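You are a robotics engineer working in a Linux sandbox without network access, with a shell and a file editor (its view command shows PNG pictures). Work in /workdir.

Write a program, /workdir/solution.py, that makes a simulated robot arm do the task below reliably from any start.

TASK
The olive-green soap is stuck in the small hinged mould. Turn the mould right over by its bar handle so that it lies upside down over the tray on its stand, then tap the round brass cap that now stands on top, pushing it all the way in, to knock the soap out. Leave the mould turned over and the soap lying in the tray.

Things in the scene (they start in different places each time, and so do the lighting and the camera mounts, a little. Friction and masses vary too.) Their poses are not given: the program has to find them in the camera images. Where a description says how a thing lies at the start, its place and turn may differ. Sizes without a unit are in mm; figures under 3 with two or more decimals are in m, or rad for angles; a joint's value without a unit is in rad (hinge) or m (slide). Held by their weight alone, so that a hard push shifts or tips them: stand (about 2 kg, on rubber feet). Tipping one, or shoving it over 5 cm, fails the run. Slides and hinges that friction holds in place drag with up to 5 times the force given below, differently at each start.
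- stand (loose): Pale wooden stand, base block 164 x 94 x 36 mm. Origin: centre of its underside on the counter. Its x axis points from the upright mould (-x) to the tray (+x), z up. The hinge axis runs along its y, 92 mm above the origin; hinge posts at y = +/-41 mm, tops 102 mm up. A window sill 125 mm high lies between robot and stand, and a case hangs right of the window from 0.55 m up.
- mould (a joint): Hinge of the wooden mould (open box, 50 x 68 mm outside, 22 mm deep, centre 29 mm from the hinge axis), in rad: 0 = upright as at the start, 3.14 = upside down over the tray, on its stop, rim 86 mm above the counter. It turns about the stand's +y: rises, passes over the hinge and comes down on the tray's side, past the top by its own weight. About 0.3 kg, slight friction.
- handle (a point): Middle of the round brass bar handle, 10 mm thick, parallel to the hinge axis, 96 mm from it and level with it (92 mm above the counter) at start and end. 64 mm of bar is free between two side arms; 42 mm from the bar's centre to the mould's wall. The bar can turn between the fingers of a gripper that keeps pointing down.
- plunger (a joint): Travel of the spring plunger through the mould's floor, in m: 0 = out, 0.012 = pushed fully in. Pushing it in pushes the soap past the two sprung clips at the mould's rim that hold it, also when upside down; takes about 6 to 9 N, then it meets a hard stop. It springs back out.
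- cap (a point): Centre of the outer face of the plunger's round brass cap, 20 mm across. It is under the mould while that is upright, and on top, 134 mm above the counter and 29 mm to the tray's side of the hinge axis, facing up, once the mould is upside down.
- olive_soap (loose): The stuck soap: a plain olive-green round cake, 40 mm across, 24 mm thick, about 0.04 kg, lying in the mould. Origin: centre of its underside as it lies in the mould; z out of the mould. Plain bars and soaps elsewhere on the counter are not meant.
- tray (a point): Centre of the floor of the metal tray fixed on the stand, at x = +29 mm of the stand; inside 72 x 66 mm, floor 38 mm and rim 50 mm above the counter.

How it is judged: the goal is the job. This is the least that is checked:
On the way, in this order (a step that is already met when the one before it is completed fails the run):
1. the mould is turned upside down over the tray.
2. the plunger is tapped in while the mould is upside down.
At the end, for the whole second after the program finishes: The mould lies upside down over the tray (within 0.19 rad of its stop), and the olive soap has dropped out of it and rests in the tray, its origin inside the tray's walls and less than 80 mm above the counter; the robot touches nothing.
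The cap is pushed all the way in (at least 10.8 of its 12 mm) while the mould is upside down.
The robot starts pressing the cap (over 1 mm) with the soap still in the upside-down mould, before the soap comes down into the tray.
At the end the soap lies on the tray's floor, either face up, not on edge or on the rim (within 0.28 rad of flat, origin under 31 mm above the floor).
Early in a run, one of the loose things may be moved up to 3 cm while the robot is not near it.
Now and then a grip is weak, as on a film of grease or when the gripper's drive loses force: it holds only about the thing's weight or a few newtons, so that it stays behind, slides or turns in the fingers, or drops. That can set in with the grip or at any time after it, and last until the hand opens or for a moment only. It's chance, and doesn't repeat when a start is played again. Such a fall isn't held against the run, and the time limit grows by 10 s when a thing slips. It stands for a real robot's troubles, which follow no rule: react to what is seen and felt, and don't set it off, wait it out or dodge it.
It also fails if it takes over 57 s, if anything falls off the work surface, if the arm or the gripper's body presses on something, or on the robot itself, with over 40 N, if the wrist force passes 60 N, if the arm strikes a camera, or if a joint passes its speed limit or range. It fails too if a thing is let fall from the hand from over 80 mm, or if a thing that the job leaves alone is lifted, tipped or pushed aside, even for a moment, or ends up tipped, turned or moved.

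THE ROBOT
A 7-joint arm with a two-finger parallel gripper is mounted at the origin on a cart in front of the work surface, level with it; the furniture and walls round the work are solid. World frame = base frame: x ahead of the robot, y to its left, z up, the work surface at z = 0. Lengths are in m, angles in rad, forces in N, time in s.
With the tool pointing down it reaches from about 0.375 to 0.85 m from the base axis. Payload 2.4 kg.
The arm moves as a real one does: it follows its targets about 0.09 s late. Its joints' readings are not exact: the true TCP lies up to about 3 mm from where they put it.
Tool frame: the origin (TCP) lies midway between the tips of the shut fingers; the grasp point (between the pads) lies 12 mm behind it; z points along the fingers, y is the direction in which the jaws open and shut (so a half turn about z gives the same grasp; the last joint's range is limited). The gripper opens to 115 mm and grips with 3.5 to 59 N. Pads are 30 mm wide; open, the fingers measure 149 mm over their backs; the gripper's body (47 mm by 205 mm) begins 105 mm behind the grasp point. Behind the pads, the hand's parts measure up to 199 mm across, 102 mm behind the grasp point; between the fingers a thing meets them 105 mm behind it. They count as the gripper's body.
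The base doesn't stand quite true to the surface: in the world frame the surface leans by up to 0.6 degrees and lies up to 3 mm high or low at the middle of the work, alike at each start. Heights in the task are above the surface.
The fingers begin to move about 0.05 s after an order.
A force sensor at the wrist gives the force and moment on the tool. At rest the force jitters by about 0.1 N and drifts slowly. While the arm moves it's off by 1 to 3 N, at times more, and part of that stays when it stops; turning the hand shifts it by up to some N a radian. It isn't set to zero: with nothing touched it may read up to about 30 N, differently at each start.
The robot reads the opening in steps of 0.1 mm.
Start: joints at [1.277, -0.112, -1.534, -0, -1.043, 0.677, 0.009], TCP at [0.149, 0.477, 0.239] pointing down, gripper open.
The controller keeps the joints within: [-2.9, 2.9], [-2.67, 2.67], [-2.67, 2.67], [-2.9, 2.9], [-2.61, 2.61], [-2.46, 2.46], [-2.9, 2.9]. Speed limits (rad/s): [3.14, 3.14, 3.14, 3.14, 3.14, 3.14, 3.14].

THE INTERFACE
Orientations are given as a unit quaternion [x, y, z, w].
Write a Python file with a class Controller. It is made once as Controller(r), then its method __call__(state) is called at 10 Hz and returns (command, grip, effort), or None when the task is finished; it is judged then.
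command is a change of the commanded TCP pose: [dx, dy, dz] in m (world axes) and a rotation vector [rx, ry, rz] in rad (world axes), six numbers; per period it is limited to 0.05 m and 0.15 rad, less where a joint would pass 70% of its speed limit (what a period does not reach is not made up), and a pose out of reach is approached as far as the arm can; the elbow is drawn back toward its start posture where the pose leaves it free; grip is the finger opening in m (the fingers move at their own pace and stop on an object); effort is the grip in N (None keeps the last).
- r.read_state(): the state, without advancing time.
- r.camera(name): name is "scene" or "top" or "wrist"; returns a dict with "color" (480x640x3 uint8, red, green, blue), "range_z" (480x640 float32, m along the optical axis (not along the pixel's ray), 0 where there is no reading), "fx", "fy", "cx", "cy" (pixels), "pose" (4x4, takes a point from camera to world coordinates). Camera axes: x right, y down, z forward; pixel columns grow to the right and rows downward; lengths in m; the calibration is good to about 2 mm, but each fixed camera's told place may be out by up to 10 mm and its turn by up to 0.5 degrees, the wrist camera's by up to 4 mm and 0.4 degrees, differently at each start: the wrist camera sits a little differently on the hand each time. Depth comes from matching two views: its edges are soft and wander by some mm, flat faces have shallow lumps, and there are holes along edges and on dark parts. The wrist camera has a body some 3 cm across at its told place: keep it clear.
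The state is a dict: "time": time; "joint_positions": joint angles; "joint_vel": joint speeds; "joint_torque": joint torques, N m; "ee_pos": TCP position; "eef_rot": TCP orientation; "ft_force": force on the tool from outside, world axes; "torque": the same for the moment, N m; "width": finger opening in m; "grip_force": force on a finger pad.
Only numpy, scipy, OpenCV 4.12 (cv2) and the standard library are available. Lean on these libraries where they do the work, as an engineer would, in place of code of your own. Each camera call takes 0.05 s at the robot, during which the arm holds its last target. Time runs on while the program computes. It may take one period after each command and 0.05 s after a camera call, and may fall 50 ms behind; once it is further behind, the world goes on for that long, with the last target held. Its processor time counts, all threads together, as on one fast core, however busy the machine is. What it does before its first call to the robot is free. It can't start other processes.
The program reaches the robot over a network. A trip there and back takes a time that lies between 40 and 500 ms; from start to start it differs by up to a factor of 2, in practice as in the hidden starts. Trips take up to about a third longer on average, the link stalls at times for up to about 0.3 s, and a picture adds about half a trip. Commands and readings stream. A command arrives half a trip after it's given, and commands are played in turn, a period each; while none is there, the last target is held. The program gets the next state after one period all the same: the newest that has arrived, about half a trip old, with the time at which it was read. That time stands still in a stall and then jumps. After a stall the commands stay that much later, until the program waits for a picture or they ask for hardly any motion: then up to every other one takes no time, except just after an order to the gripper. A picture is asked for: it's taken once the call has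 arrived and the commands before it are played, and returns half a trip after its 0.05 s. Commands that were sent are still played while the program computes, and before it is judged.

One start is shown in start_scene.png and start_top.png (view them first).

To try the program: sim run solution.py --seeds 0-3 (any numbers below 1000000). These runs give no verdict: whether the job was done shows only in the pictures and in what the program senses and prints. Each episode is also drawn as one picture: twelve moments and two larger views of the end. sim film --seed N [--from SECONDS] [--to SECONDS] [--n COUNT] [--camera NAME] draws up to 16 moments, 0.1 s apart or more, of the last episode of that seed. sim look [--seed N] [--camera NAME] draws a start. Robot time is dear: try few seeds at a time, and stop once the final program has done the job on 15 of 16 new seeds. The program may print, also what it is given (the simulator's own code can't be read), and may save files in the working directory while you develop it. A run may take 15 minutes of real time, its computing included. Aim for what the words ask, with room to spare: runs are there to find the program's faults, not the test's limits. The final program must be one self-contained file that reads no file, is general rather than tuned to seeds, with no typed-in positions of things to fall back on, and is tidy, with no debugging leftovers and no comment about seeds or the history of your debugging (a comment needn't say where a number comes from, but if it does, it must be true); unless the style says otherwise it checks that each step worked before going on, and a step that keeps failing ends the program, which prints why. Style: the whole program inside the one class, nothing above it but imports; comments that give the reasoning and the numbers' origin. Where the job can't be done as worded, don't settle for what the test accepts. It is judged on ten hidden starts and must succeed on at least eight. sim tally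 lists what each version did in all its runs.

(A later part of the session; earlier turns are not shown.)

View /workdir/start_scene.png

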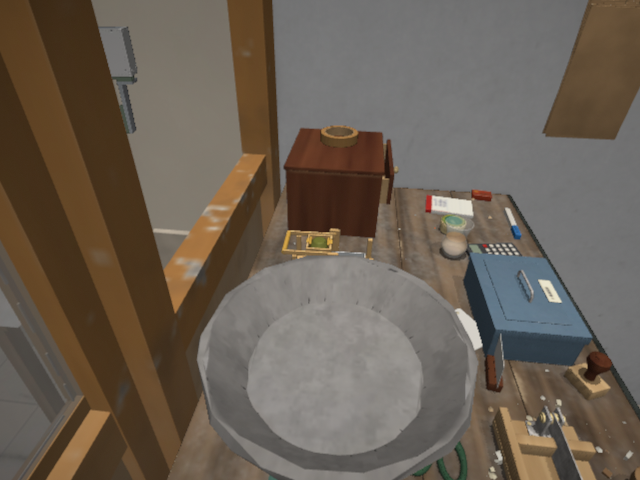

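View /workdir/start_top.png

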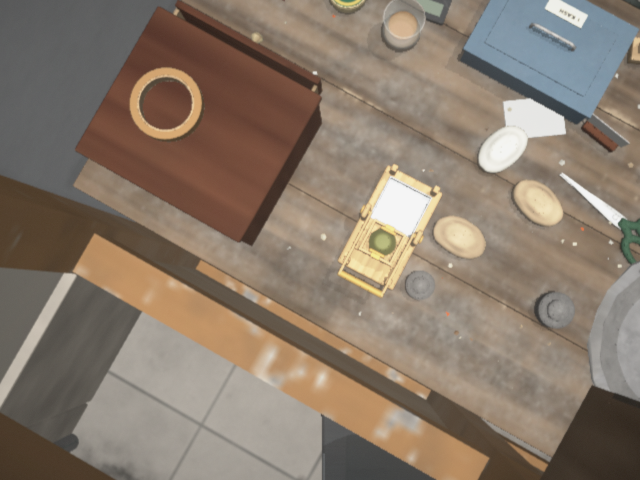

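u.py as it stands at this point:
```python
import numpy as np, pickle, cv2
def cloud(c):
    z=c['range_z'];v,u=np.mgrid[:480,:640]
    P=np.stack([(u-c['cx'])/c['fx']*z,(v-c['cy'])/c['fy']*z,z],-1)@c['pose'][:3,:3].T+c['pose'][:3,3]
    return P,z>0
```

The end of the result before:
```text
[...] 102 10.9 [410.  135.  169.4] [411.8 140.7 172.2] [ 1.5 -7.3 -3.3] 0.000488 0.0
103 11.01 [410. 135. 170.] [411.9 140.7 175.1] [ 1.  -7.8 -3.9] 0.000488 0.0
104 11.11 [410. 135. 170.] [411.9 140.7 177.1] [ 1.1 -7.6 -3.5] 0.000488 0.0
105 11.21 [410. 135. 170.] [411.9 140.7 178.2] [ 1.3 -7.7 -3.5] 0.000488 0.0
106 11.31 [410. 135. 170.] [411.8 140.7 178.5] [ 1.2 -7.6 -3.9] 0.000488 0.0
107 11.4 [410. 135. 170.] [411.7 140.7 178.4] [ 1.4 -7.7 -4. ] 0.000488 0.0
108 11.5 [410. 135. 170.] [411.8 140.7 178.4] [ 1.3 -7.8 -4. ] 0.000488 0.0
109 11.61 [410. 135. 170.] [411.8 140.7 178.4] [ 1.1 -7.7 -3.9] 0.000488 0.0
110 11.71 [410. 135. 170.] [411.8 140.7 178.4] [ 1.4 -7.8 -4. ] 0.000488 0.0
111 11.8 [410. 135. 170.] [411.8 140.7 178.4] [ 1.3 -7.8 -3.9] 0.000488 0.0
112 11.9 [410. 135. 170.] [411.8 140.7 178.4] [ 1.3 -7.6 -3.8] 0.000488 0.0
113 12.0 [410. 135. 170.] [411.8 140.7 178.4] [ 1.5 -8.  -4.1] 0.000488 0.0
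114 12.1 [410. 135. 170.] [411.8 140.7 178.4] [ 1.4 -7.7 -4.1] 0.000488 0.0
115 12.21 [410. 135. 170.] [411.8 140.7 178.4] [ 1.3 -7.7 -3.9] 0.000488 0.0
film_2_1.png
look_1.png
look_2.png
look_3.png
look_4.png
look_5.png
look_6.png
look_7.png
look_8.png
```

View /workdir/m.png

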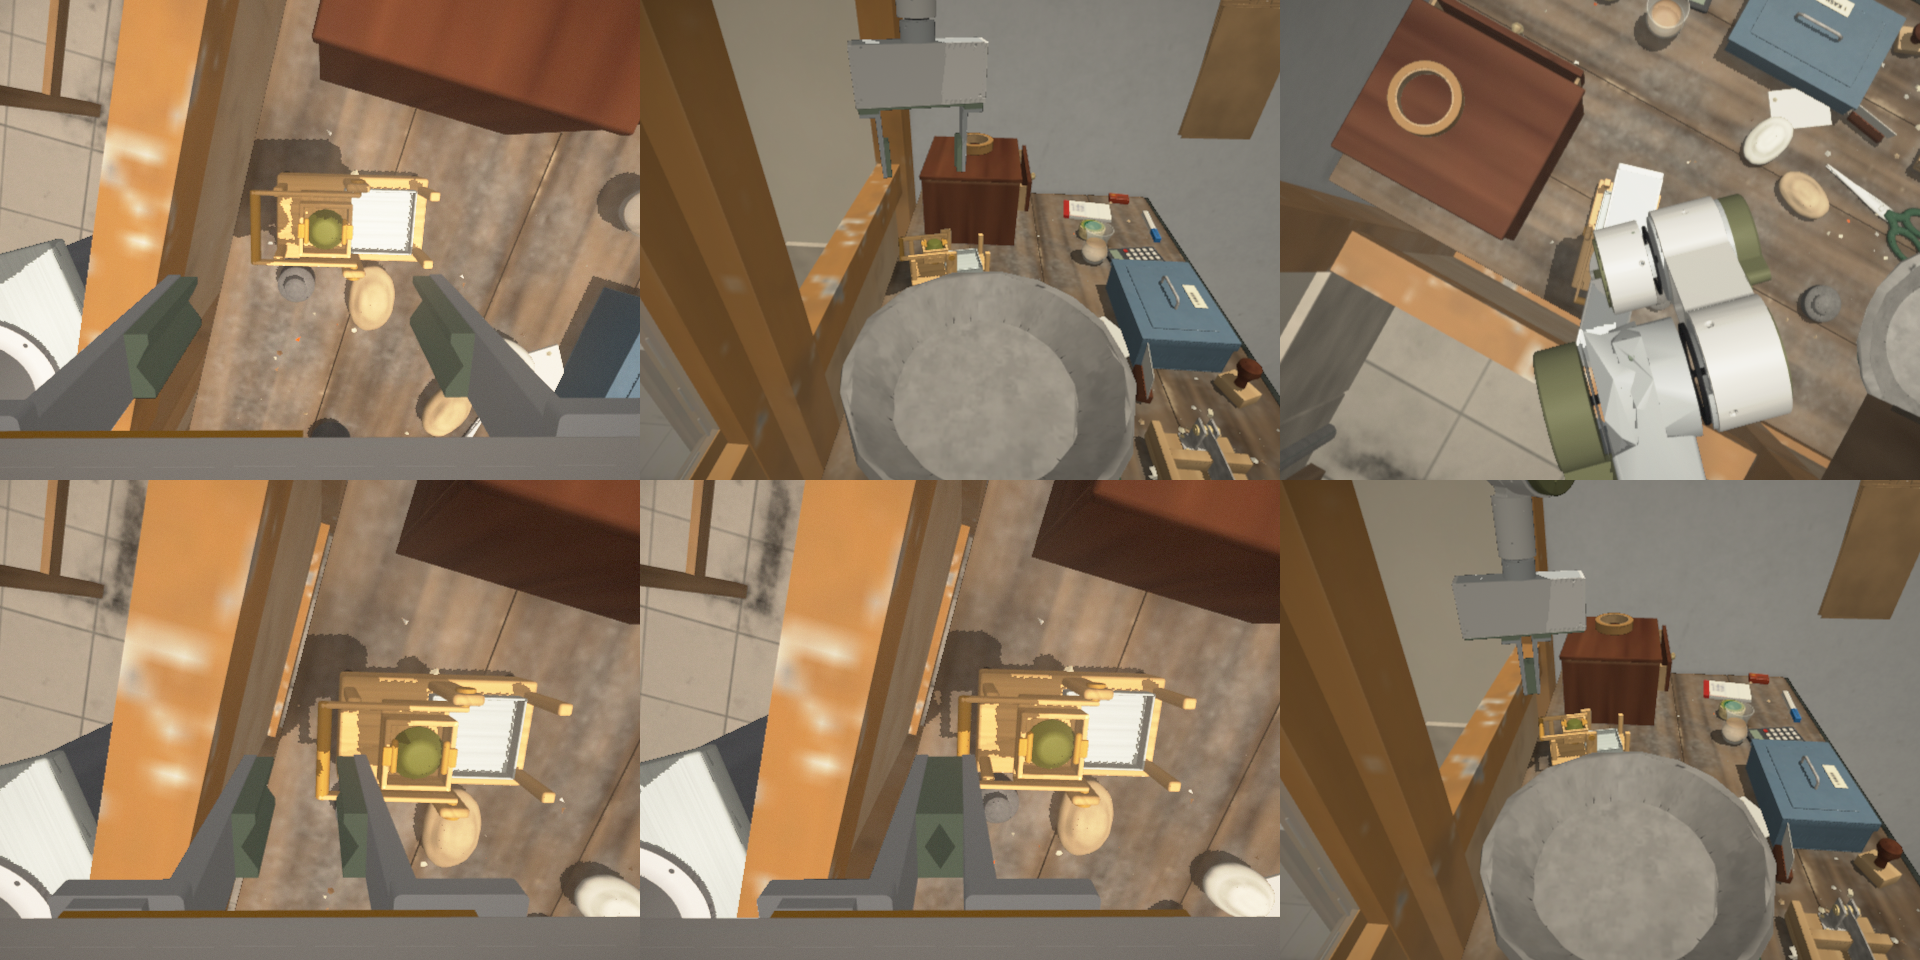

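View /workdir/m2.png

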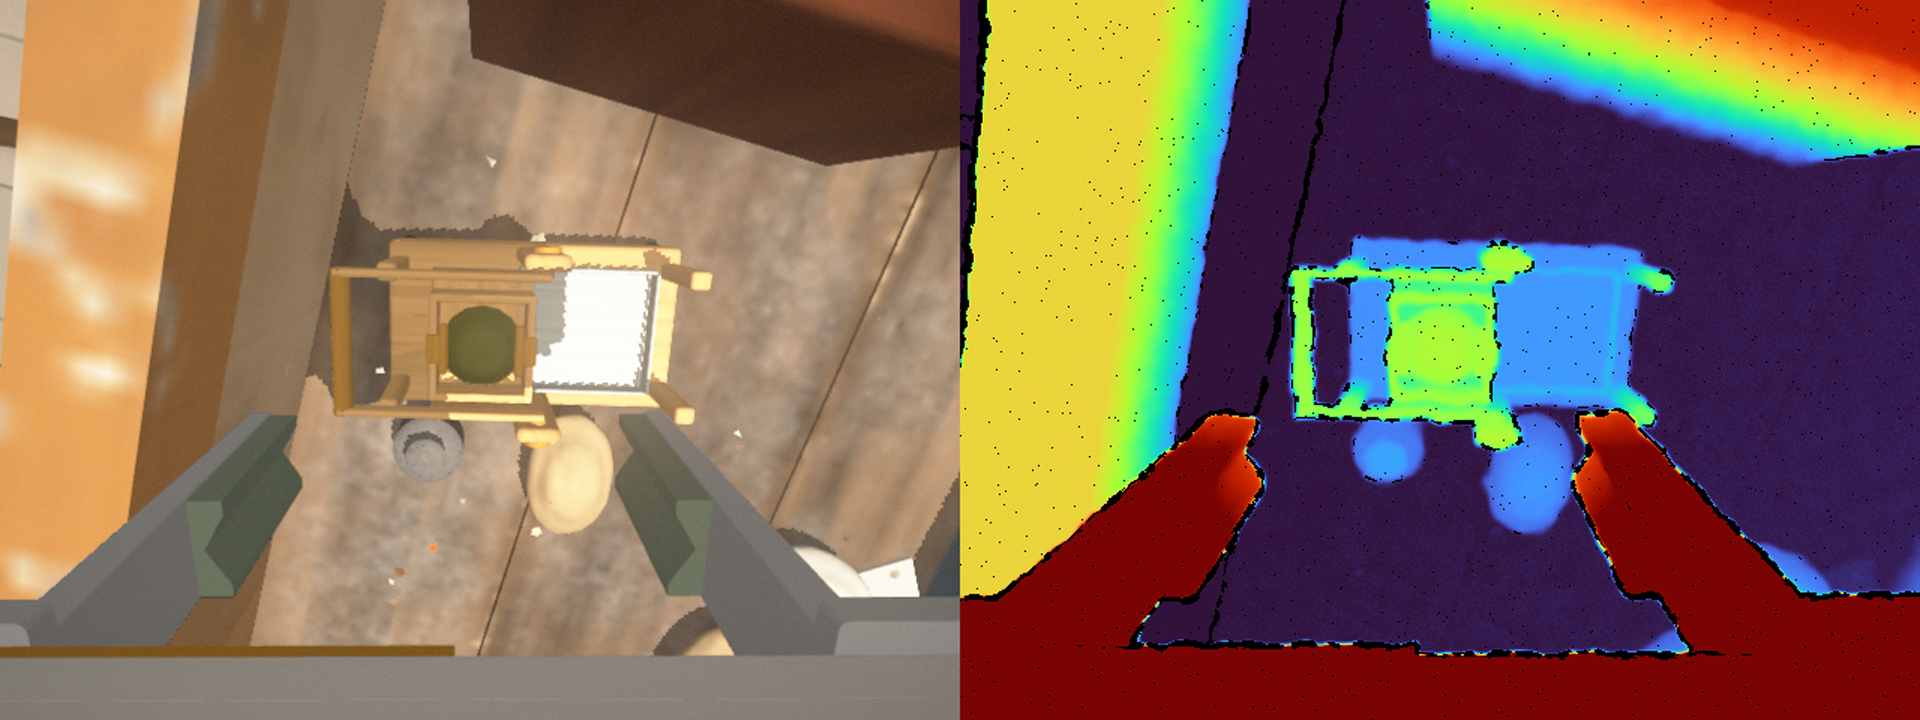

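```bash
cd /workdir; cat > a.py <<'E'
from u import *
from scipy.spatial.transform import Rotation as R
log,im=pickle.load(open('d/p1.pk','rb'))
def plot(x,y,col,rng,S=4,r=1):
    x0,x1,y0,y1=rng
    I=np.zeros((int((y1-y0)*S),int((x1-x0)*S),3),np.uint8)
    for a,b,c in zip(x,y,col): cv2.circle(I,(int((a-x0)*S),int((y1-b)*S)),r,[int(k) for k in c],-1)
    for g in range(x0,x1,10):
        I[:,int((g-x0)*S)]=90;cv2.putText(I,str(g),(int((g-x0)*S),10),0,.35,(255,255,255))
    for g in range(y0+10,y1,10):
        I[int((y1-g)*S)]=90;cv2.putText(I,str(g),(0,int((y1-g)*S)),0,.35,(255,255,255))
    return I
def cm(z,a,b): return cv2.applyColorMap(np.clip((z-a)/(b-a)*255,0,255).astype(np.uint8)[:,None],cv2.COLORMAP_TURBO)[:,0]
if __name__=='__main__':
  c,st=im[3];P,m=cloud(c)
  hsv=cv2.cvtColor(c['color'],cv2.COLOR_RGB2HSV)
  print(hsv[230,320],hsv[320,160],hsv[370,140],hsv[230,228],hsv[230,275])
  g=m&(hsv[...,0]>27)&(hsv[...,0]<45)&(hsv[...,1]>100)&(P[...,2]<.12)
  s=P[g].mean(0);print(s, np.median(P[m&(abs(P[...,2])<.01)][:,2]))
  Q=(P[m]-[s[0],s[1],0])@R.from_euler('z',-.275).as_matrix()*1e3-[29,0,0];col=c['color'][m][:,::-1]
  k=(abs(Q[:,0])<120)&(abs(Q[:,1])<60)&(Q[:,2]<130);Q=Q[k];col=col[k];o=np.argsort(Q[:,2]);Q=Q[o];col=col[o]
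  A=np.hstack([plot(Q[:,0],Q[:,1],cm(Q[:,2],20,110),(-120,120,-60,60),r=2),plot(Q[:,0],Q[:,1],col,(-120,120,-60,60),r=2)])
  k=abs(Q[:,1])<12
  B=np.hstack([plot(Q[k,0],Q[k,2],col[k],(-120,120,-10,110)),plot(Q[:,0],Q[:,2],cm(Q[:,1],-50,50),(-120,120,-10,110))])
  cv2.imwrite('m.png',np.vstack([A,B]))
  L=[]
  for i in(3,4,5):
    c,st=im[i];P,m=cloud(c);Rm=R.from_quat(st['eef_rot']).as_matrix()
    print((c['pose'][:3,3]-st['ee_pos'])@Rm,Rm.T@c['pose'][:3,:3])
    Q=(P[m]-st['ee_pos'])@Rm*1e3;col=c['color'][m][:,::-1];k=(Q[:,2]<15)&(Q[:,2]>-70);Q=Q[k];col=np.clip(col[k]*1.8,0,255)
    L.append(np.hstack([plot(Q[:,1],-Q[:,2],col,(-90,90,-20,70)),plot(Q[:,0],-Q[:,2],col,(-40,40,-20,70)),plot(Q[:,1],Q[:,0],col,(-90,90,-40,50))]))
  cv2.imwrite('m2.png',np.vstack(L))
E
python3 a.py
```

View /workdir/m.png

View /workdir/m2.png

```text
[ 24 119 114] [38 35 81] [39 47 86] [ 17 169 163] [ 16 130 185]
[0.46905845 0.10944655 0.10053982] 0.0017280808814232052
[-0.08501289 -0.00490775 -0.19297343] [[-7.82186648e-04  9.63095691e-01  2.69158093e-01]
 [-9.99998528e-01 -3.42205507e-04 -1.68157250e-03]
 [-1.52740785e-03 -2.69159012e-01  9.63094540e-01]]
[-0.0850661  -0.00499956 -0.19319373] [[-7.94519864e-04  9.63156484e-01  2.68940432e-01]
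 [-9.99997845e-01 -2.49459854e-04 -2.06086260e-03]
 [-1.91784333e-03 -2.68941489e-01  9.63154607e-01]]
[-0.08501088 -0.00491545 -0.19301522] [[-7.93045982e-04  9.63104055e-01  2.69128131e-01]
 [-9.99998364e-01 -3.26312796e-04 -1.77897237e-03]
 [-1.62551555e-03 -2.69129101e-01  9.63102738e-01]]
```

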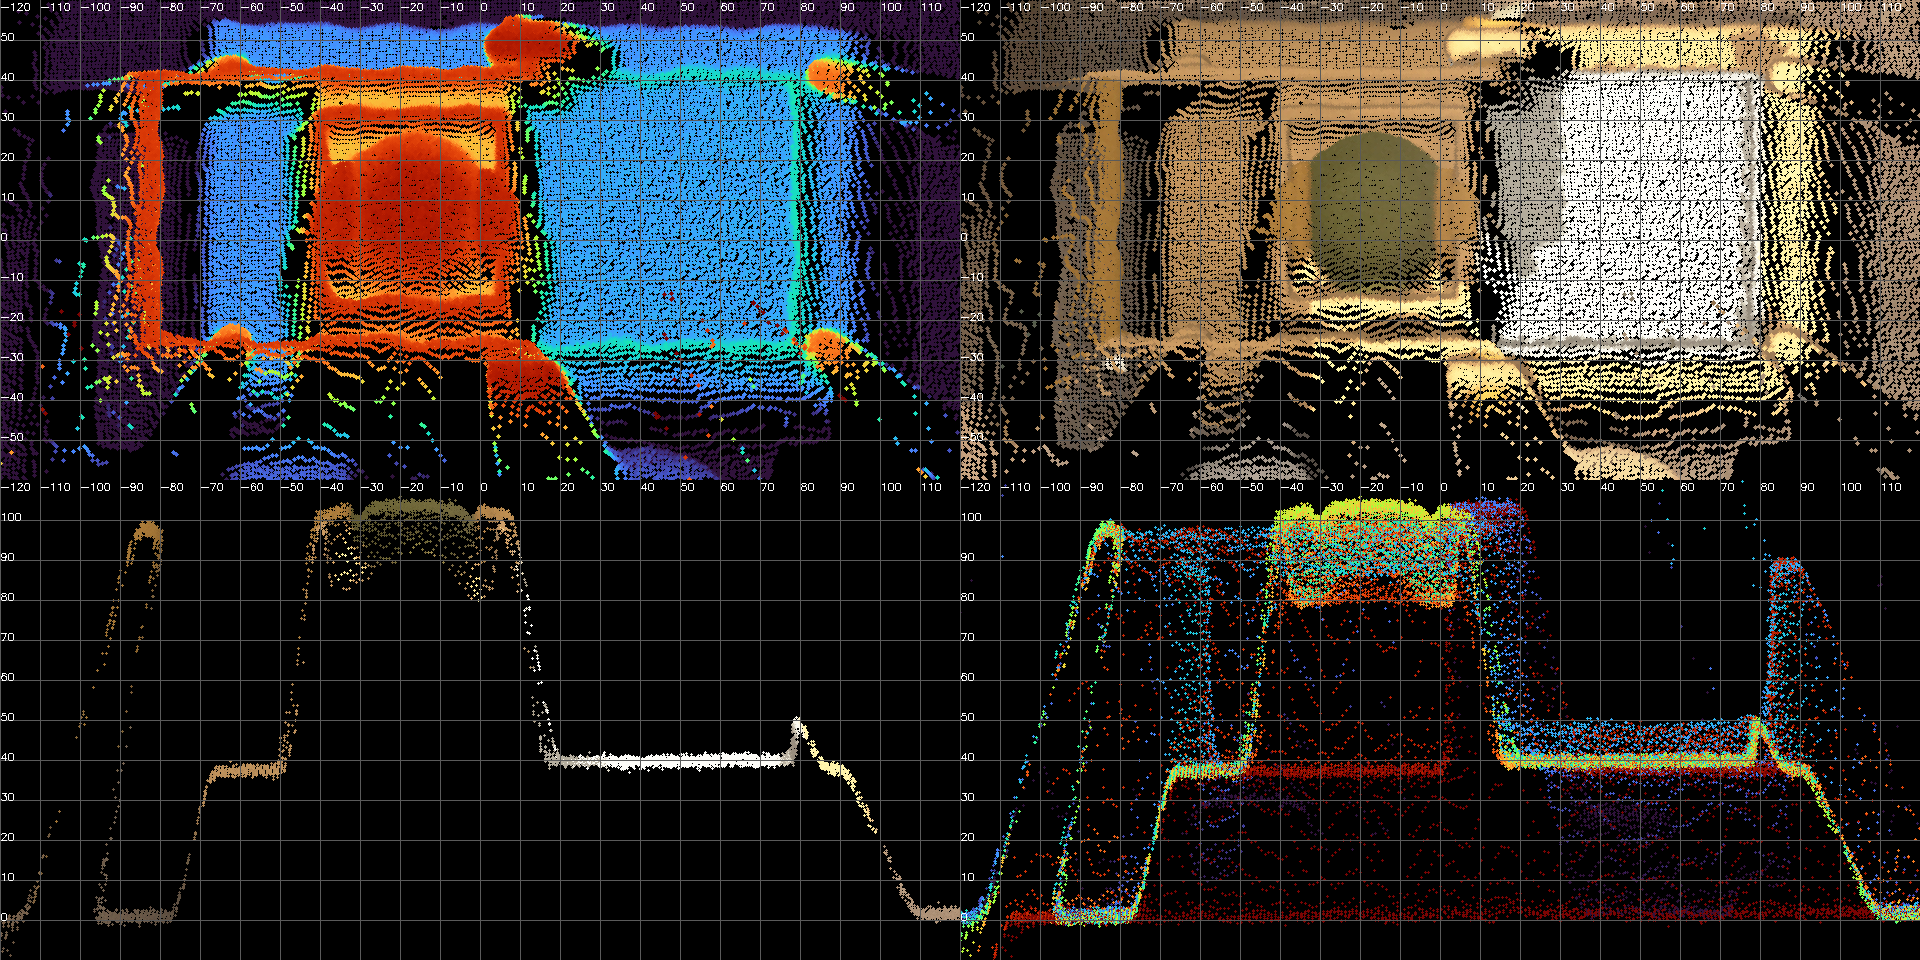

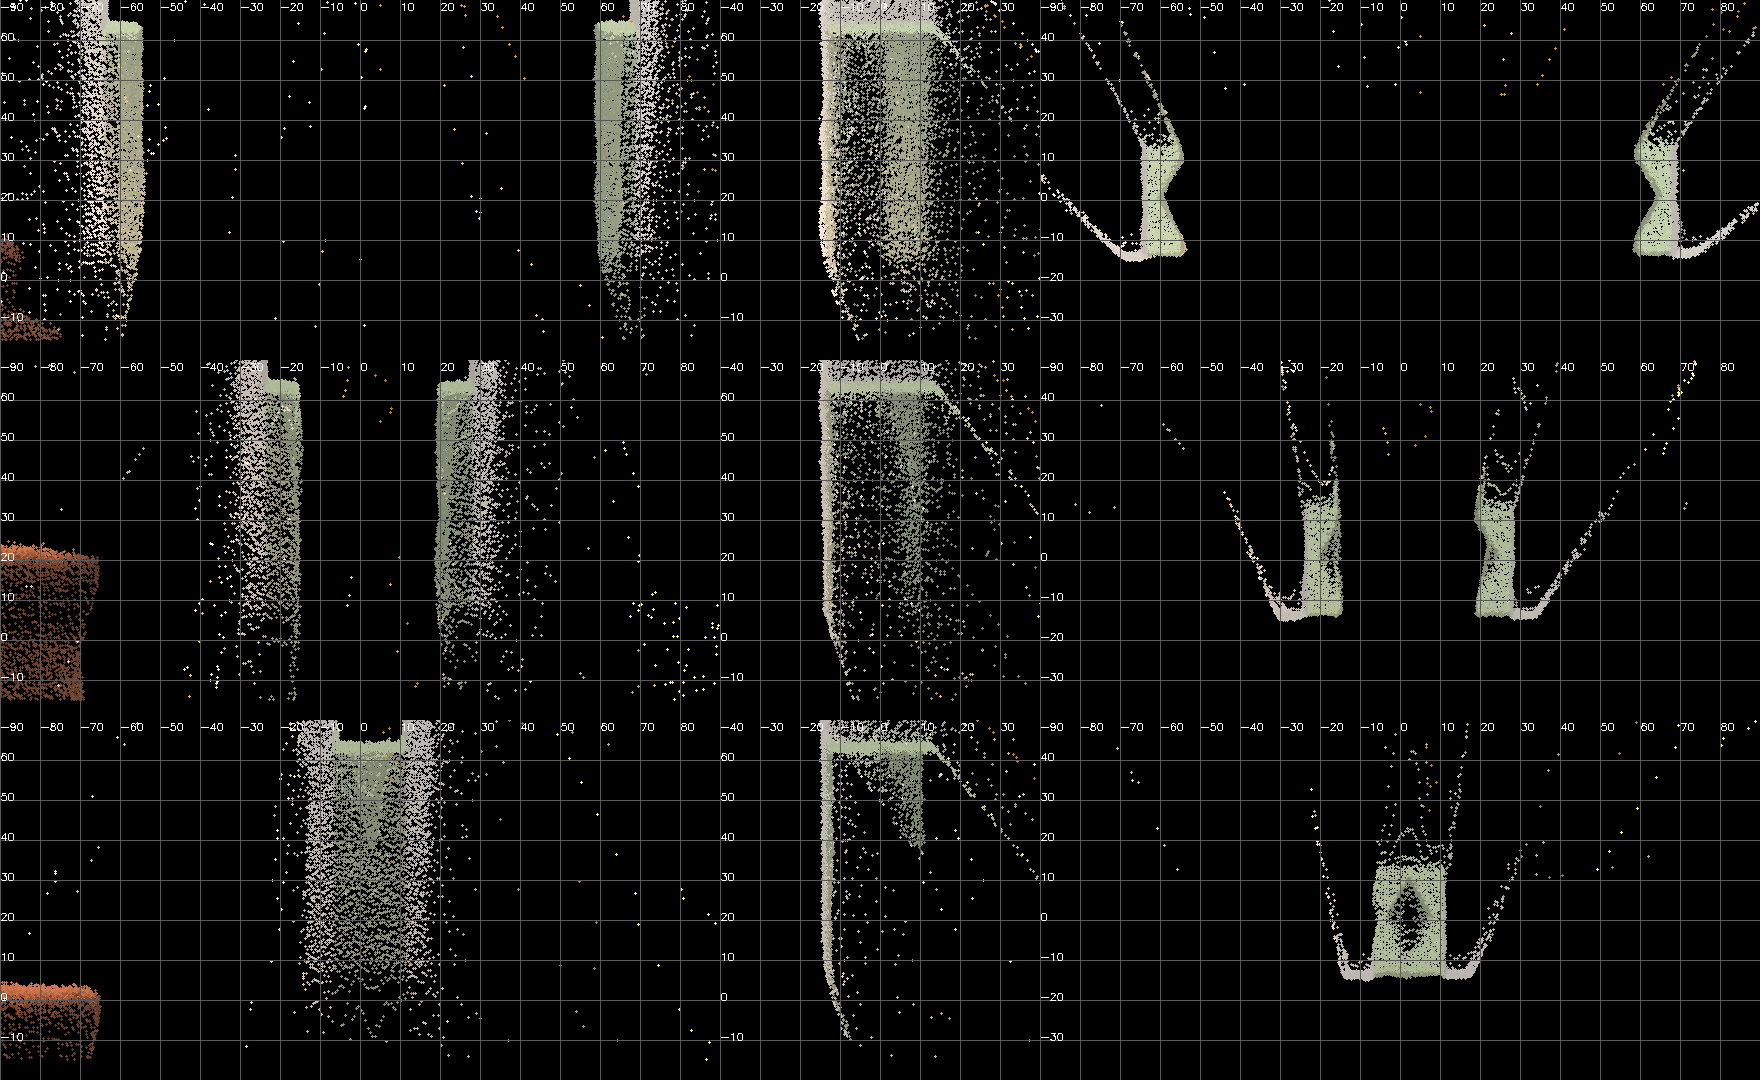

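```bash
cd /workdir; cat > solution.py <<'E'
import cv2
import numpy as np
from scipy import ndimage
from scipy.optimize import least_squares
from scipy.spatial.transform import Rotation


class Controller:
    """Turns the soap mould over by its bar, then presses its cap with the shut fingers.

    The job is one generator, job(), that yields a command per period. The hand points down
    throughout, with its jaws along the stand's x. Units are m, rad, N and s.
    """

    class Failed(Exception):
        """A step that keeps failing; ends the program."""

    DT = 0.1

    # From the task's description, in the stand's frame.
    HINGE_Z = 0.092
    BAR_ARM = 0.096
    BAR_RADIUS = 0.005
    CAP_X, CAP_Z = 0.029, 0.134
    STROKE = 0.012

    # The stand and the upright mould as boxes (centre, half size), mirrored in y, given in mm.
    # Sizes that the description lacks were measured in wrist depth pictures.
    STAND_BOXES = 1e-3 * np.array([
        [0, 0, 18, 82, 47, 18],      # base block
        [29, 0, 37, 38, 35, 1],      # tray floor
        [29, 34, 44, 38, 1, 6],      # tray sides
        [66, 0, 44, 1, 35, 6],       # tray ends
        [-8, 0, 44, 1, 35, 6],
        [0, 41, 69, 10, 4, 33],      # hinge posts
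        [74, 34, 62, 4, 4, 26],      # stops under the side arms
        [-74, 34, 62, 4, 4, 26]])
    MOULD_BOXES = 1e-3 * np.array([
        [-29, 0, 86, 25, 25, 14],    # box with the soap in it
        [-48, 34, 92, 52, 2, 4],     # side arms
        [-29, 0, 53, 9, 9, 3]])      # cap

    PAD_HALF_WIDTH = 0.015
    PAD_LENGTH = 0.064   # from the TCP to the pads' rear ends, measured in wrist depth pictures
    OPEN = 0.034         # 12 mm beside the bar; the 17 mm finger stays 8 mm off the mould's wall
    # The bar may roll along the pads by its radius per rad, 8 mm in a quarter turn. Held this far
    # behind the tips it stays on the pads, and the tips still clear the mould 42 mm away.
    BAR_DEPTH = 0.020
    EFFORT = 15.0        # ample for a 0.3 kg mould, light enough for the bar to turn in the grip
    CLEAR_Z = 0.165      # TCP height that passes over the cap (134 mm) and the sill (125 mm)
    STOP_FORCE = 18.0    # twice the most the plunger takes, so only its hard stop gives this
    TRIES = 4

    def __init__(self, r):
        self.r = r
        self.state = None
        self.pos = self.rot = None       # commanded TCP pose
        self.grip = self.OPEN
        self.stand = None                # x, y, z, yaw
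        self.angle = 0.0                 # the mould's
        self.steps = self.job()

    def __call__(self, state):
        self.state = state
        try:
            return next(self.steps), self.grip, self.EFFORT
        except StopIteration:
            print("Done: the mould is turned over and the soap is seen in the tray.")
        except self.Failed as why:
            print("Stopped:", why)
        return None

    # ---------------------------------------------------------------- the job

    def job(self):
        yield from self.approach()
        yield from self.survey()
        yield from self.turn_over()
        yield from self.knock_out()

    def approach(self):
        """Finds the stand from above and comes in through the window at the starting height."""
        for _ in range(self.TRIES):
            self.stand = self.search(self.points(self.r.camera("top"))[0], 0.0,
                                     np.arange(-np.pi, np.pi, 0.1))
            if self.stand is not None:
                break
            yield from self.wait(0.3)
        else:
            raise self.Failed("the top camera does not show the stand.")
        self.adopt_pose()
        goal = self.viewpoint()
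        goal[2] = self.pos[2]
        yield from self.move(goal, speed=0.2)
        yield from self.move(self.viewpoint())
        yield from self.settle()
        # The very first reading is some mm off the controller's target; one at rest is not.
        self.adopt_pose()

    def survey(self):
        """Measures the stand and the mould's angle with the wrist camera right above them."""
        for _ in range(self.TRIES):
            yield from self.travel(self.viewpoint())
            points, _ = yield from self.look()
            # The stand may have been moved; a view from off its middle is taken again.
            if self.locate(points) and np.linalg.norm(self.viewpoint() - self.pos) < 0.025:
                return
        raise self.Failed("the wrist camera does not show the stand.")

    def turn_over(self):
        """Swings the mould over; if the bar slips, looks where it came to rest and goes on."""
        for _ in range(self.TRIES):
            if (yield from self.grasp_bar()):
                yield from self.swing()
            yield from self.set_grip(self.OPEN)
            yield from self.survey()
            if self.angle > np.pi - 0.1:
                return
            print(f"The mould is at {self.angle:.2f} rad, not yet over.")
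        raise self.Failed("the mould could not be turned over.")

    def grasp_bar(self):
        goal = self.on_arc(self.angle)
        yield from self.travel(goal + [0, 0, self.BAR_DEPTH + 0.02])
        yield from self.settle()
        zero = self.state["ft_force"]
        free = yield from self.move(goal, speed=0.04, stop=lambda: self.load(zero) > 8)
        if not free:
            print("The fingers met something on the way to the bar.")
            return False
        yield from self.set_grip(0.0)
        if not self.holding():
            print("The fingers did not shut on the bar.")
        return self.holding()

    def swing(self):
        """Carries the bar round the hinge and right down to the stop, so the soap isn't jolted."""
        zero = self.state["ft_force"]
        turn = np.pi - self.angle
        path = [self.on_arc(self.angle + turn * s) for s in self.ease(1.5 + 2.0 * turn)]
        done = yield from self.follow(path, lambda: not self.holding() or self.load(zero) > 25)
        if done:
            yield from self.wait(0.2)
        else:
            print("The mould resists." if self.holding() else "The bar slipped from the fingers.")

    def knock_out(self):
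        for _ in range(self.TRIES - 1):
            if not (yield from self.press_cap()):
                why = "the cap did not go all the way in."
            elif not (yield from self.soap_in_tray()):
                why = "the soap is not seen lying in the tray."
            else:
                return
            print("After pressing,", why)
            self.grip = self.OPEN
            yield from self.survey()
        raise self.Failed(why)

    def press_cap(self):
        """Presses until the hard stop is felt, and rises. True if the stop was a stroke down."""
        self.grip = 0.0
        cap = self.to_world([self.CAP_X, 0, self.CAP_Z])
        yield from self.travel(cap + [0, 0, 0.010])
        yield from self.settle()
        zero = self.state["ft_force"]

        def at_stop():
            return self.state["ft_force"][2] - zero[2] > self.STOP_FORCE

        yield from self.move(cap - [0, 0, self.STROKE - 0.003], speed=0.015, stop=at_stop)
        # The force is read some tenths of a second late, so the rest is crept at 3 mm/s.
        creep = [self.pos - [0, 0, d] for d in np.arange(1, 50) * 0.003 * self.DT]
        yield from self.follow(creep, at_stop)
        yield from self.wait(0.3)
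        pressed = at_stop() and cap[2] - self.state["ee_pos"][2] > self.STROKE - 0.003
        yield from self.move(self.to_world([self.CAP_X, 0, self.CLEAR_Z]), speed=0.05)
        return pressed

    def soap_in_tray(self):
        """Looks in under the mould, from one end of the stand and if need be from the other."""
        self.grip = self.OPEN
        for x in (0.19, -0.11):
            yield from self.travel(self.viewpoint(x))
            points, colours = yield from self.look()
            q = self.to_stand(points, self.stand)
            hue, saturation, _ = cv2.cvtColor(colours[None], cv2.COLOR_RGB2HSV)[0].T
            olive = (hue >= 23) & (hue < 50) & (saturation > 80)
            # Inside the walls and off the floor, but no higher than the soap lying flat (62 mm).
            inside = (np.abs(q - [self.CAP_X, 0, 0.055]) < [0.033, 0.028, 0.011]).all(axis=1)
            if np.count_nonzero(olive & inside) > 60:
                return True
        return False

    # ---------------------------------------------------------------- places

    def to_world(self, point):
        return self.stand[:3] + Rotation.from_euler("z", self.stand[3]).apply(point)

    @staticmethod
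    def to_stand(points, stand):
        return (points - stand[:3]) @ Rotation.from_euler("z", stand[3]).as_matrix()

    def viewpoint(self, x=0.0):
        """TCP place for a look: the camera sits 85 mm to the hand's left, so the hand goes right."""
        return self.to_world([x, -0.060, self.CLEAR_Z])

    def on_arc(self, angle):
        """TCP place that holds the bar with the mould at this angle."""
        return self.to_world([-self.BAR_ARM * np.cos(angle), 0,
                              self.HINGE_Z + self.BAR_ARM * np.sin(angle) - self.BAR_DEPTH])

    def hand_rotation(self):
        """Pointing down, tool y along the stand's -x: of the two such turns, the start's."""
        return Rotation.from_euler("xz", [np.pi, self.stand[3] - np.pi / 2])

    # ---------------------------------------------------------------- moving and feeling

    def adopt_pose(self):
        self.pos = np.array(self.state["ee_pos"])
        self.rot = Rotation.from_quat(self.state["eef_rot"])

    def load(self, zero):
        return np.linalg.norm(self.state["ft_force"] - zero)

    def holding(self):
        return abs(self.state["width"] - 2 * self.BAR_RADIUS) < 0.004

    def ease(self, seconds):
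        """Shares of the way, one per period, that start and end at rest."""
        t = np.linspace(0, 1, int(np.ceil(seconds / self.DT)) + 1)[1:]
        return t * t * (3 - 2 * t)

    def follow(self, path, stop=None):
        """Sends a path, squaring the hand to the stand on the way. False if stop() cut it short."""
        turn = (self.hand_rotation() * self.rot.inv()).as_rotvec() / len(path)
        for point in path:
            if stop is not None and stop():
                return False
            step, self.pos = point - self.pos, point
            self.rot = Rotation.from_rotvec(turn) * self.rot
            yield np.concatenate([step, turn])
        return True

    def move(self, goal, speed=0.15, stop=None):
        way = goal - self.pos
        length = np.linalg.norm(way)
        if length < 0.001:
            return True
        path = [self.pos + s * way for s in self.ease(0.3 + length / speed)]
        return (yield from self.follow(path, stop))

    def travel(self, goal):
        """Up, across and down, so as to pass over everything on the stand."""
        z = max(self.pos[2], goal[2], self.stand[2] + self.CLEAR_Z)
        for point in (np.r_[self.pos[:2], z], np.r_[goal[:2], z], goal):
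            yield from self.move(point)

    def wait(self, seconds):
        for _ in range(round(seconds / self.DT)):
            yield np.zeros(6)

    def settle(self):
        """Returns a wrist picture, and renews the state, with the arm at rest.

        A picture waits for all commands before it, so this holds however late the link runs.
        """
        yield from self.wait(0.3)
        for _ in range(5):
            picture = self.r.camera("wrist")
            self.state = self.r.read_state()
            if np.abs(self.state["joint_vel"]).max() < 0.02:
                break
            yield from self.wait(0.1)
        return picture

    def set_grip(self, width):
        """Orders an opening and waits until the fingers have it or have stopped on something."""
        self.grip = width
        yield from self.settle()
        for _ in range(10):
            there = abs(self.state["width"] - width) < 0.002
            if there or (self.state["width"] > width and self.state["grip_force"] > 1):
                return
            yield from self.wait(0.1)

    # ---------------------------------------------------------------- seeing

    @staticmethod
    def points(picture):
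        """World points and colours of the pixels that have a depth."""
        v, u = np.nonzero(picture["range_z"])
        z = picture["range_z"][v, u]
        local = np.column_stack([(u - picture["cx"]) / picture["fx"] * z,
                                 (v - picture["cy"]) / picture["fy"] * z, z])
        pose = picture["pose"]
        return local @ pose[:3, :3].T + pose[:3, 3], picture["color"][v, u]

    def look(self):
        """Wrist points and colours, less the camera mount's error as seen on the open fingers."""
        points, colours = self.points((yield from self.settle()))
        hand = Rotation.from_quat(self.state["eef_rot"]).as_matrix()
        x, y, z = ((points - self.state["ee_pos"]) @ hand).T
        near = (np.abs(x) < 0.021) & (np.abs(y) < self.state["width"] / 2 + 0.022)
        side = near & (x < -0.008) & (np.abs(z + 0.033) < 0.020)     # faces toward the camera
        rear = near & (np.abs(x) < 0.008) & (np.abs(z + self.PAD_LENGTH) < 0.007)
        left, right = side & (y < 0), side & (y > 0)
        if min(left.sum(), right.sum(), rear.sum()) > 50:
            error = [np.median(x[side]) + self.PAD_HALF_WIDTH,
                     (np.median(y[left]) + np.median(y[right])) / 2,
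                     np.median(z[rear]) + self.PAD_LENGTH]
            points = points - hand @ np.clip(error, -0.005, 0.005)
        return points, colours

    def distance(self, q, angle):
        """Signed distance from points in the stand's frame to the stand and its mould."""
        def to_boxes(p, boxes):
            d = np.abs(p[:, None] - boxes[:, :3]) - boxes[:, 3:]
            outside = np.linalg.norm(np.maximum(d, 0), axis=2)
            return (outside + np.minimum(d.max(axis=2), 0)).min(axis=1)

        q = np.column_stack([q[:, 0], np.abs(q[:, 1]), q[:, 2]])
        hinge = [0, 0, self.HINGE_Z]
        m = Rotation.from_euler("y", -angle).apply(q - hinge)
        radial = np.hypot(m[:, 0] + self.BAR_ARM, m[:, 2]) - self.BAR_RADIUS
        bar = np.maximum(radial, m[:, 1] - 0.034)
        return np.min([to_boxes(q, self.STAND_BOXES), to_boxes(m + hinge, self.MOULD_BOXES), bar],
                      axis=0)

    def search(self, points, angle, yaws):
        """Rough stand pose, by matching its height map with the scene's; None if nothing fits."""
        cell, half = 0.004, 30
        # The model's height map: each cell's highest sample that lies in the model.
        axis = np.arange(-half, half + 1) * cell
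        gx, gy = np.meshgrid(axis, axis)
        model = np.zeros(gx.shape, np.float32)
        side = np.cos(angle)
        mould = np.vstack([self.MOULD_BOXES, [-self.BAR_ARM, 0, self.HINGE_Z, 0.005, 0.034, 0.005]])
        mould[:, 0] *= side
        mould[:, 2] = self.HINGE_Z + side * (mould[:, 2] - self.HINGE_Z)
        for x, y, z, hx, hy, hz in np.vstack([self.STAND_BOXES, mould]):
            inside = (np.abs(gx - x) <= hx) & (np.abs(np.abs(gy) - y) <= hy)
            model[inside] = np.maximum(model[inside], z + hz)
        model = cv2.GaussianBlur(model, (0, 0), 1.0)
        outline = ((np.abs(gx) < 0.105) & (np.abs(gy) < 0.057)).astype(np.float32)

        p = points[(points[:, 2] > -0.03) & (np.hypot(points[:, 0], points[:, 1]) < 1.0)]
        if len(p) < 1000:
            return None
        corner = p[:, :2].min(axis=0) - half * cell
        col, row = np.rint((p[:, :2] - corner) / cell).astype(int).T
        shape = (row.max() + half + 1, col.max() + half + 1)
        height = np.full(shape, -1.0, np.float32)
        np.maximum.at(height, (row, col), np.minimum(p[:, 2], 0.15).astype(np.float32))
        nearest = ndimage.distance_transform_edt(height < -0.5, return_indices=True)[1]
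        height = cv2.GaussianBlur(height[tuple(nearest)], (0, 0), 1.0)

        best, found = 0.022 ** 2 * outline.sum(), None
        for yaw in yaws:
            warp = cv2.getRotationMatrix2D((half, half), -np.degrees(yaw), 1)
            template, mask = (cv2.warpAffine(a, warp, a.shape) for a in (model, outline))
            cost, _, at, _ = cv2.minMaxLoc(
                cv2.matchTemplate(height, template, cv2.TM_SQDIFF, mask=mask))
            if cost < best:
                best, found = cost, np.r_[corner + (np.array(at) + half) * cell, 0, yaw]
        return found

    def locate(self, points):
        """Fits the stand's pose and the mould's angle to wrist points. False if they fit badly."""
        points = points[np.linalg.norm(points[:, :2] - self.stand[:2], axis=1) < 0.17]
        yaws = self.stand[3] + np.arange(-0.3, 0.31, 0.05)
        # The mould falls to one of its stops; should it hang between, the last pose is the guess.
        guesses = (self.search(points, angle, yaws) for angle in (0.0, np.pi))
        stand = next((g for g in guesses if g is not None), self.stand)
        q = self.to_stand(points, stand)
        keep = np.flatnonzero((np.abs(q - [0, 0, 0.11]) < [0.11, 0.043, 0.085]).all(axis=1))
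        if len(keep) < 3000:
            return False
        keep = keep[::len(keep) // 3000]
        points, high = points[keep], q[keep][q[keep, 2] > 0.08][::3]
        angle = min(np.linspace(0, np.pi, 33),
                    key=lambda a: np.minimum(np.abs(self.distance(high, a)), 0.01).sum())
        # Cauchy loss: the soft edges leave trails of points that belong to no face.
        fit = least_squares(lambda s: self.distance(self.to_stand(points, s), s[4]),
                            np.r_[stand, angle], loss="cauchy", f_scale=0.0015,
                            x_scale=[1, 1, 1, 10, 10], ftol=1e-4, max_nfev=20)
        if np.mean(np.abs(fit.fun) < 0.003) < 0.6:
            return False
        self.stand = fit.x[:4]
        self.angle = fit.x[4] if fit.x[4] > 0.1 else 0.0
        return True
E
cat > mkdev.py <<'E'
import sys
s=open('solution.py').read()
s=s.replace("            points = points - hand @","            print('  cam',np.round(np.array(error)*1e3,1))\n            points = points - hand @")
s=s.replace("        return found\n","        print('  search',None if found is None else found.round(3),round(1e3*(best/outline.sum())**.5,1))\n        return found\n")
s=s.replace("        if np.mean(np.abs(fit.fun)","        print('  fit t=%.1f'%self.state['time'],fit.x.round(4),np.mean(np.abs(fit.fun) < 0.003).round(2),fit.nfev)\n        if np.mean(np.abs(fit.fun)")
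s=s.replace("        pressed = ","        print('  press',(self.state['ft_force']-zero).round(1),((cap-self.state['ee_pos'])*1e3).round(1),((cap-self.pos)*1e3).round(1))\n        pressed = ")
s=s.replace("            if np.count_nonzero(olive","            print('  soap',np.count_nonzero(olive&inside),inside.sum(),np.percentile(hue[inside&(saturation>80)],[10,50,90]) if (olive&inside).any() else 0,np.percentile(q[olive&inside],[3,97],axis=0).T.round(3).tolist() if (olive&inside).any() else 0)\n            if np.count_nonzero(olive")
s+='''
import pickle,os
_C=Controller
class _R:
    def __init__(s,r): s.r=r;s.im=[]
    def read_state(s): return s.r.read_state()
    def camera(s,n):
        c=s.r.camera(n);s.im.append((n,c,s.r.read_state()));return c
class Controller(_C):
    def __init__(s,r):
        super().__init__(_R(r));s.log=[]
    def __call__(s,st):
        o=super().__call__(st)
        g=s.steps;n=[]
        while g is not None and hasattr(g,'gi_code'): n.append(g.gi_code.co_name);g=g.gi_yieldfrom
        s.log.append((st,s.pos,s.stand,'/'.join(n[1:])))
        if o is None:
            f='d/r%d.pk'%len(os.listdir('d'));print(f)
            pickle.dump((s.log,s.r.im),open(f,'wb'))
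        return o
'''
open('dev.py','w').write(s)
E
cat > lg.py <<'E'
from u import *
import sys,re
from scipy.spatial.transform import Rotation as R
np.set_printoptions(suppress=True)
log,im=pickle.load(open(sys.argv[1],'rb'))
z=None
for i,(st,p,S,n) in enumerate(log):
    if not re.search(sys.argv[2],n): continue
    if z is None: z=st['ft_force']
    if i%int(sys.argv[3]): continue
    M=R.from_euler('z',S[3]).as_matrix()
    print('%.2f'%st['time'],((p-S[:3])@M*1e3).round(1),((st['ee_pos']-S[:3])@M*1e3).round(1),((st['ft_force']-z)@M).round(1),'%.1f %.1f'%(st['width']*1e3,st['grip_force']),n.split('/',1)[-1])
E
python3 mkdev.py; python3 -c "
from u import *
import dev,time
c=dev._C(None)
d=pickle.load(open('d/p0.pk','rb'))
t=time.process_time();c.stand=c.search(c.points(d['top'])[0],0,np.arange(-np.pi,np.pi,.1));print(time.process_time()-t)
c.search(c.points(d['top'])[0],0,np.arange(1,5,.1))
log,im=pickle.load(open('d/p1.pk','rb'))
for i in(0,3,4):
  class R:
    camera=lambda s,n:im[i][0]
    read_state=lambda s:im[i][1]
  c.r=R();g=c.look();print(abs(im[i][1]['joint_vel']).max())
  t=time.process_time()
  try:
    while 1: next(g)
  except StopIteration as e: c.locate(e.value[0])
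  print(time.process_time()-t)
"
```

```text
  search [ 0.504  0.112  0.    -0.342] 15.2
4.699993706
  search None 22.0
0.0016334841894288755
  cam [2.  2.2 0.5]
  search None 22.0
  search None 22.0
  fit t=5.1 [ 0.5141  0.1064  0.0025 -0.2839 -0.0226] 0.85 13
3.6301413979999992
0.001370634253546534
  cam [2.1 1.8 0.6]
  search None 22.0
  search None 22.0
  fit t=7.7 [ 0.5137  0.1066  0.0025 -0.2854 -0.0148] 0.76 5
3.0124671210000002
0.005458939240412725
  cam [2.  1.9 0.6]
  search None 22.0
  search None 22.0
  fit t=10.1 [ 0.5134  0.1069  0.0024 -0.284  -0.0104] 0.81 4
1.5892893790000002
```

```bash
cd /workdir; python3 - <<'E'
s=open('solution.py').read()
a=s.index("    def search(");b=s.index("        q = self.to_stand(points, stand)\n        keep")
s=s[:a]+'''    def search(self, points, yaws, sides):
        """Rough stand pose, by matching its height map with the scene's; None if nothing fits.

        sides holds the ways the mould may lie: 1 for upright, -1 for turned over.
        """
        cell, half = 0.006, 21
        p = points[(points[:, 2] > -0.03) & (np.hypot(points[:, 0], points[:, 1]) < 0.95)]
        if len(p) < 1000:
            return None
        corner = p[:, :2].min(axis=0) - 0.05
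        col, row = np.rint((p[:, :2] - corner) / cell).astype(int).T
        bins = [np.arange(max(i.max() + 10, 3 * half)) for i in (row, col)]
        count = np.histogram2d(row, col, bins)[0]
        total = np.histogram2d(row, col, bins, weights=np.minimum(p[:, 2], 0.15))[0]
        nearest = tuple(ndimage.distance_transform_edt(count == 0, return_indices=True)[1])
        height = cv2.GaussianBlur(np.float32(total[nearest] / count[nearest]), (0, 0), 1.0)

        gy, gx = np.mgrid[-half:half + 1, -half:half + 1] * cell
        outline = np.float32((np.abs(gx) < 0.105) & (np.abs(gy) < 0.057))
        best, found = 0.022, None       # rms misfit of the heights
        for side in sides:
            mould = np.vstack([self.MOULD_BOXES,
                               [-self.BAR_ARM, 0, self.HINGE_Z, 0.005, 0.034, 0.005]])
            mould[:, 0] *= side
            mould[:, 2] = self.HINGE_Z + side * (mould[:, 2] - self.HINGE_Z)
            model = np.zeros_like(outline)
            for x, y, z, hx, hy, hz in np.vstack([self.STAND_BOXES, mould]):
                inside = (np.abs(gx - x) < hx + 0.001) & (np.abs(np.abs(gy) - y) < hy + 0.001)
                model[inside] = np.maximum(model[inside], z + hz)
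            model = cv2.GaussianBlur(model, (0, 0), 1.0)
            for yaw in yaws:
                warp = cv2.getRotationMatrix2D((half, half), -np.degrees(yaw), 1)
                template, mask = (cv2.warpAffine(a, warp, a.shape) for a in (model, outline))
                cost, _, at, _ = cv2.minMaxLoc(
                    cv2.matchTemplate(height, template, cv2.TM_SQDIFF, mask=mask))
                misfit = np.sqrt(cost / outline.sum())
                if misfit < best:
                    best, found = misfit, np.r_[corner + (np.array(at) + half) * cell, 0, yaw]
        return found

    def locate(self, points):
        """Fits the stand's pose and the mould's angle to wrist points. False if they fit badly."""
        near = np.linalg.norm(points[:, :2] - self.stand[:2], axis=1) < 0.17
        points = points[near]
        stand = self.search(points[points[:, 2] < 0.14],
                            self.stand[3] + np.linspace(-0.3, 0.3, 9), (1, -1))
        if stand is None:       # the mould may hang between its stops
            stand = self.stand
'''+s[b:]
s=s.replace('''self.search(self.points(self.r.camera("top"))[0], 0.0,
                                     np.arange(-np.pi, np.pi, 0.1))''','''self.search(self.points(self.r.camera("top"))[0],
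                                     np.arange(-np.pi, np.pi, 0.1), (1,))''')
s=s.replace("        self.r = r\n","        cv2.setNumThreads(1)             # the time of all threads counts\n        self.r = r\n")
open('solution.py','w').write(s)
m=open('mkdev.py').read().replace("round(1e3*(best/outline.sum())**.5,1)","round(1e3*best,1)")
open('mkdev.py','w').write(m)
E
python3 mkdev.py; cat > t.py <<'E'
from u import *
import dev,time
c=dev._C(None)
d=pickle.load(open('d/p0.pk','rb'))
t=time.process_time();c.stand=c.search(c.points(d['top'])[0],np.arange(-np.pi,np.pi,.1),(1,));print(time.process_time()-t)
c.search(c.points(d['top'])[0],np.arange(1,5,.1),(1,))
log,im=pickle.load(open('d/p1.pk','rb'))
for i in(0,3,4):
  class R:
    camera=lambda s,n:im[i][0]
    read_state=lambda s:im[i][1]
  c.r=R();g=c.look()
  t=time.process_time()
  try:
    while 1: next(g)
  except StopIteration as e: c.locate(e.value[0])
  print(time.process_time()-t)
E
OPENBLAS_NUM_THREADS=1 python3 t.py
```

```text
  search [ 0.506  0.114  0.    -0.342] 8.8
3.147887547
  search [0.464 0.096 0.    4.3  ] 18.3
  cam [2.  2.2 0.5]
  search [ 0.515  0.104  0.    -0.267] 13.3
  fit t=5.1 [ 0.5139  0.1068  0.0025 -0.2856 -0.0246] 0.85 14
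1.587695579
  cam [2.1 1.8 0.6]
  search [ 0.512  0.103  0.    -0.286] 15.8
  fit t=7.7 [ 0.5137  0.1066  0.0026 -0.2834 -0.0157] 0.76 9
0.3882517950000004
  cam [2.  1.9 0.6]
  search [ 0.524  0.103  0.    -0.283] 20.3
  fit t=10.1 [ 0.5133  0.107   0.0023 -0.2862 -0.0089] 0.81 10
0.3841015309999998
```

```bash
cd /workdir; OPENBLAS_NUM_THREADS=1 python3 t.py | grep -v '^ '; sim run dev.py --seeds 1; ls d
```

```text
2.9643697909999993
2.340562672999999
0.3319779049999987
0.4198735920000001
seed 1: stopped at 31.37 s: the arm or the gripper's body pressed on something with over 40 N (arm upper2 on window_soaps_c6) (31.37 s, 1.27 s of it while the program computed)
  peaks (forces smoothed over 0.04 s; joint_speed as a share of its limit): {'wrist_N': 20.37, 'joint_speed': 0.21}
  printed:
      search [ 0.506  0.114  0.    -0.342] 8.8
      cam [2.1 2.3 0.9]
      search [ 0.515  0.106  0.    -0.267] 16.1
      fit t=5.9 [ 0.5143  0.1067  0.003  -0.2851 -0.0157] 0.8 13
      cam [1.8 2.  0.6]
      search [ 0.514  0.105  0.    -0.285] 18.1
      fit t=21.8 [ 5.1360e-01  1.0590e-01  1.9000e-03 -2.7720e-01  3.1158e+00] 0.85 8
      press [-1.3 -1.5 20.5] [-0.4  0.2 13.8] [ 0.   0.  17.7]
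seed 1 drawn, picture: /workdir/pics/film_3_1.png
1 run
p0.pk
p1.pk
```

View /workdir/pics/film_3_1.png

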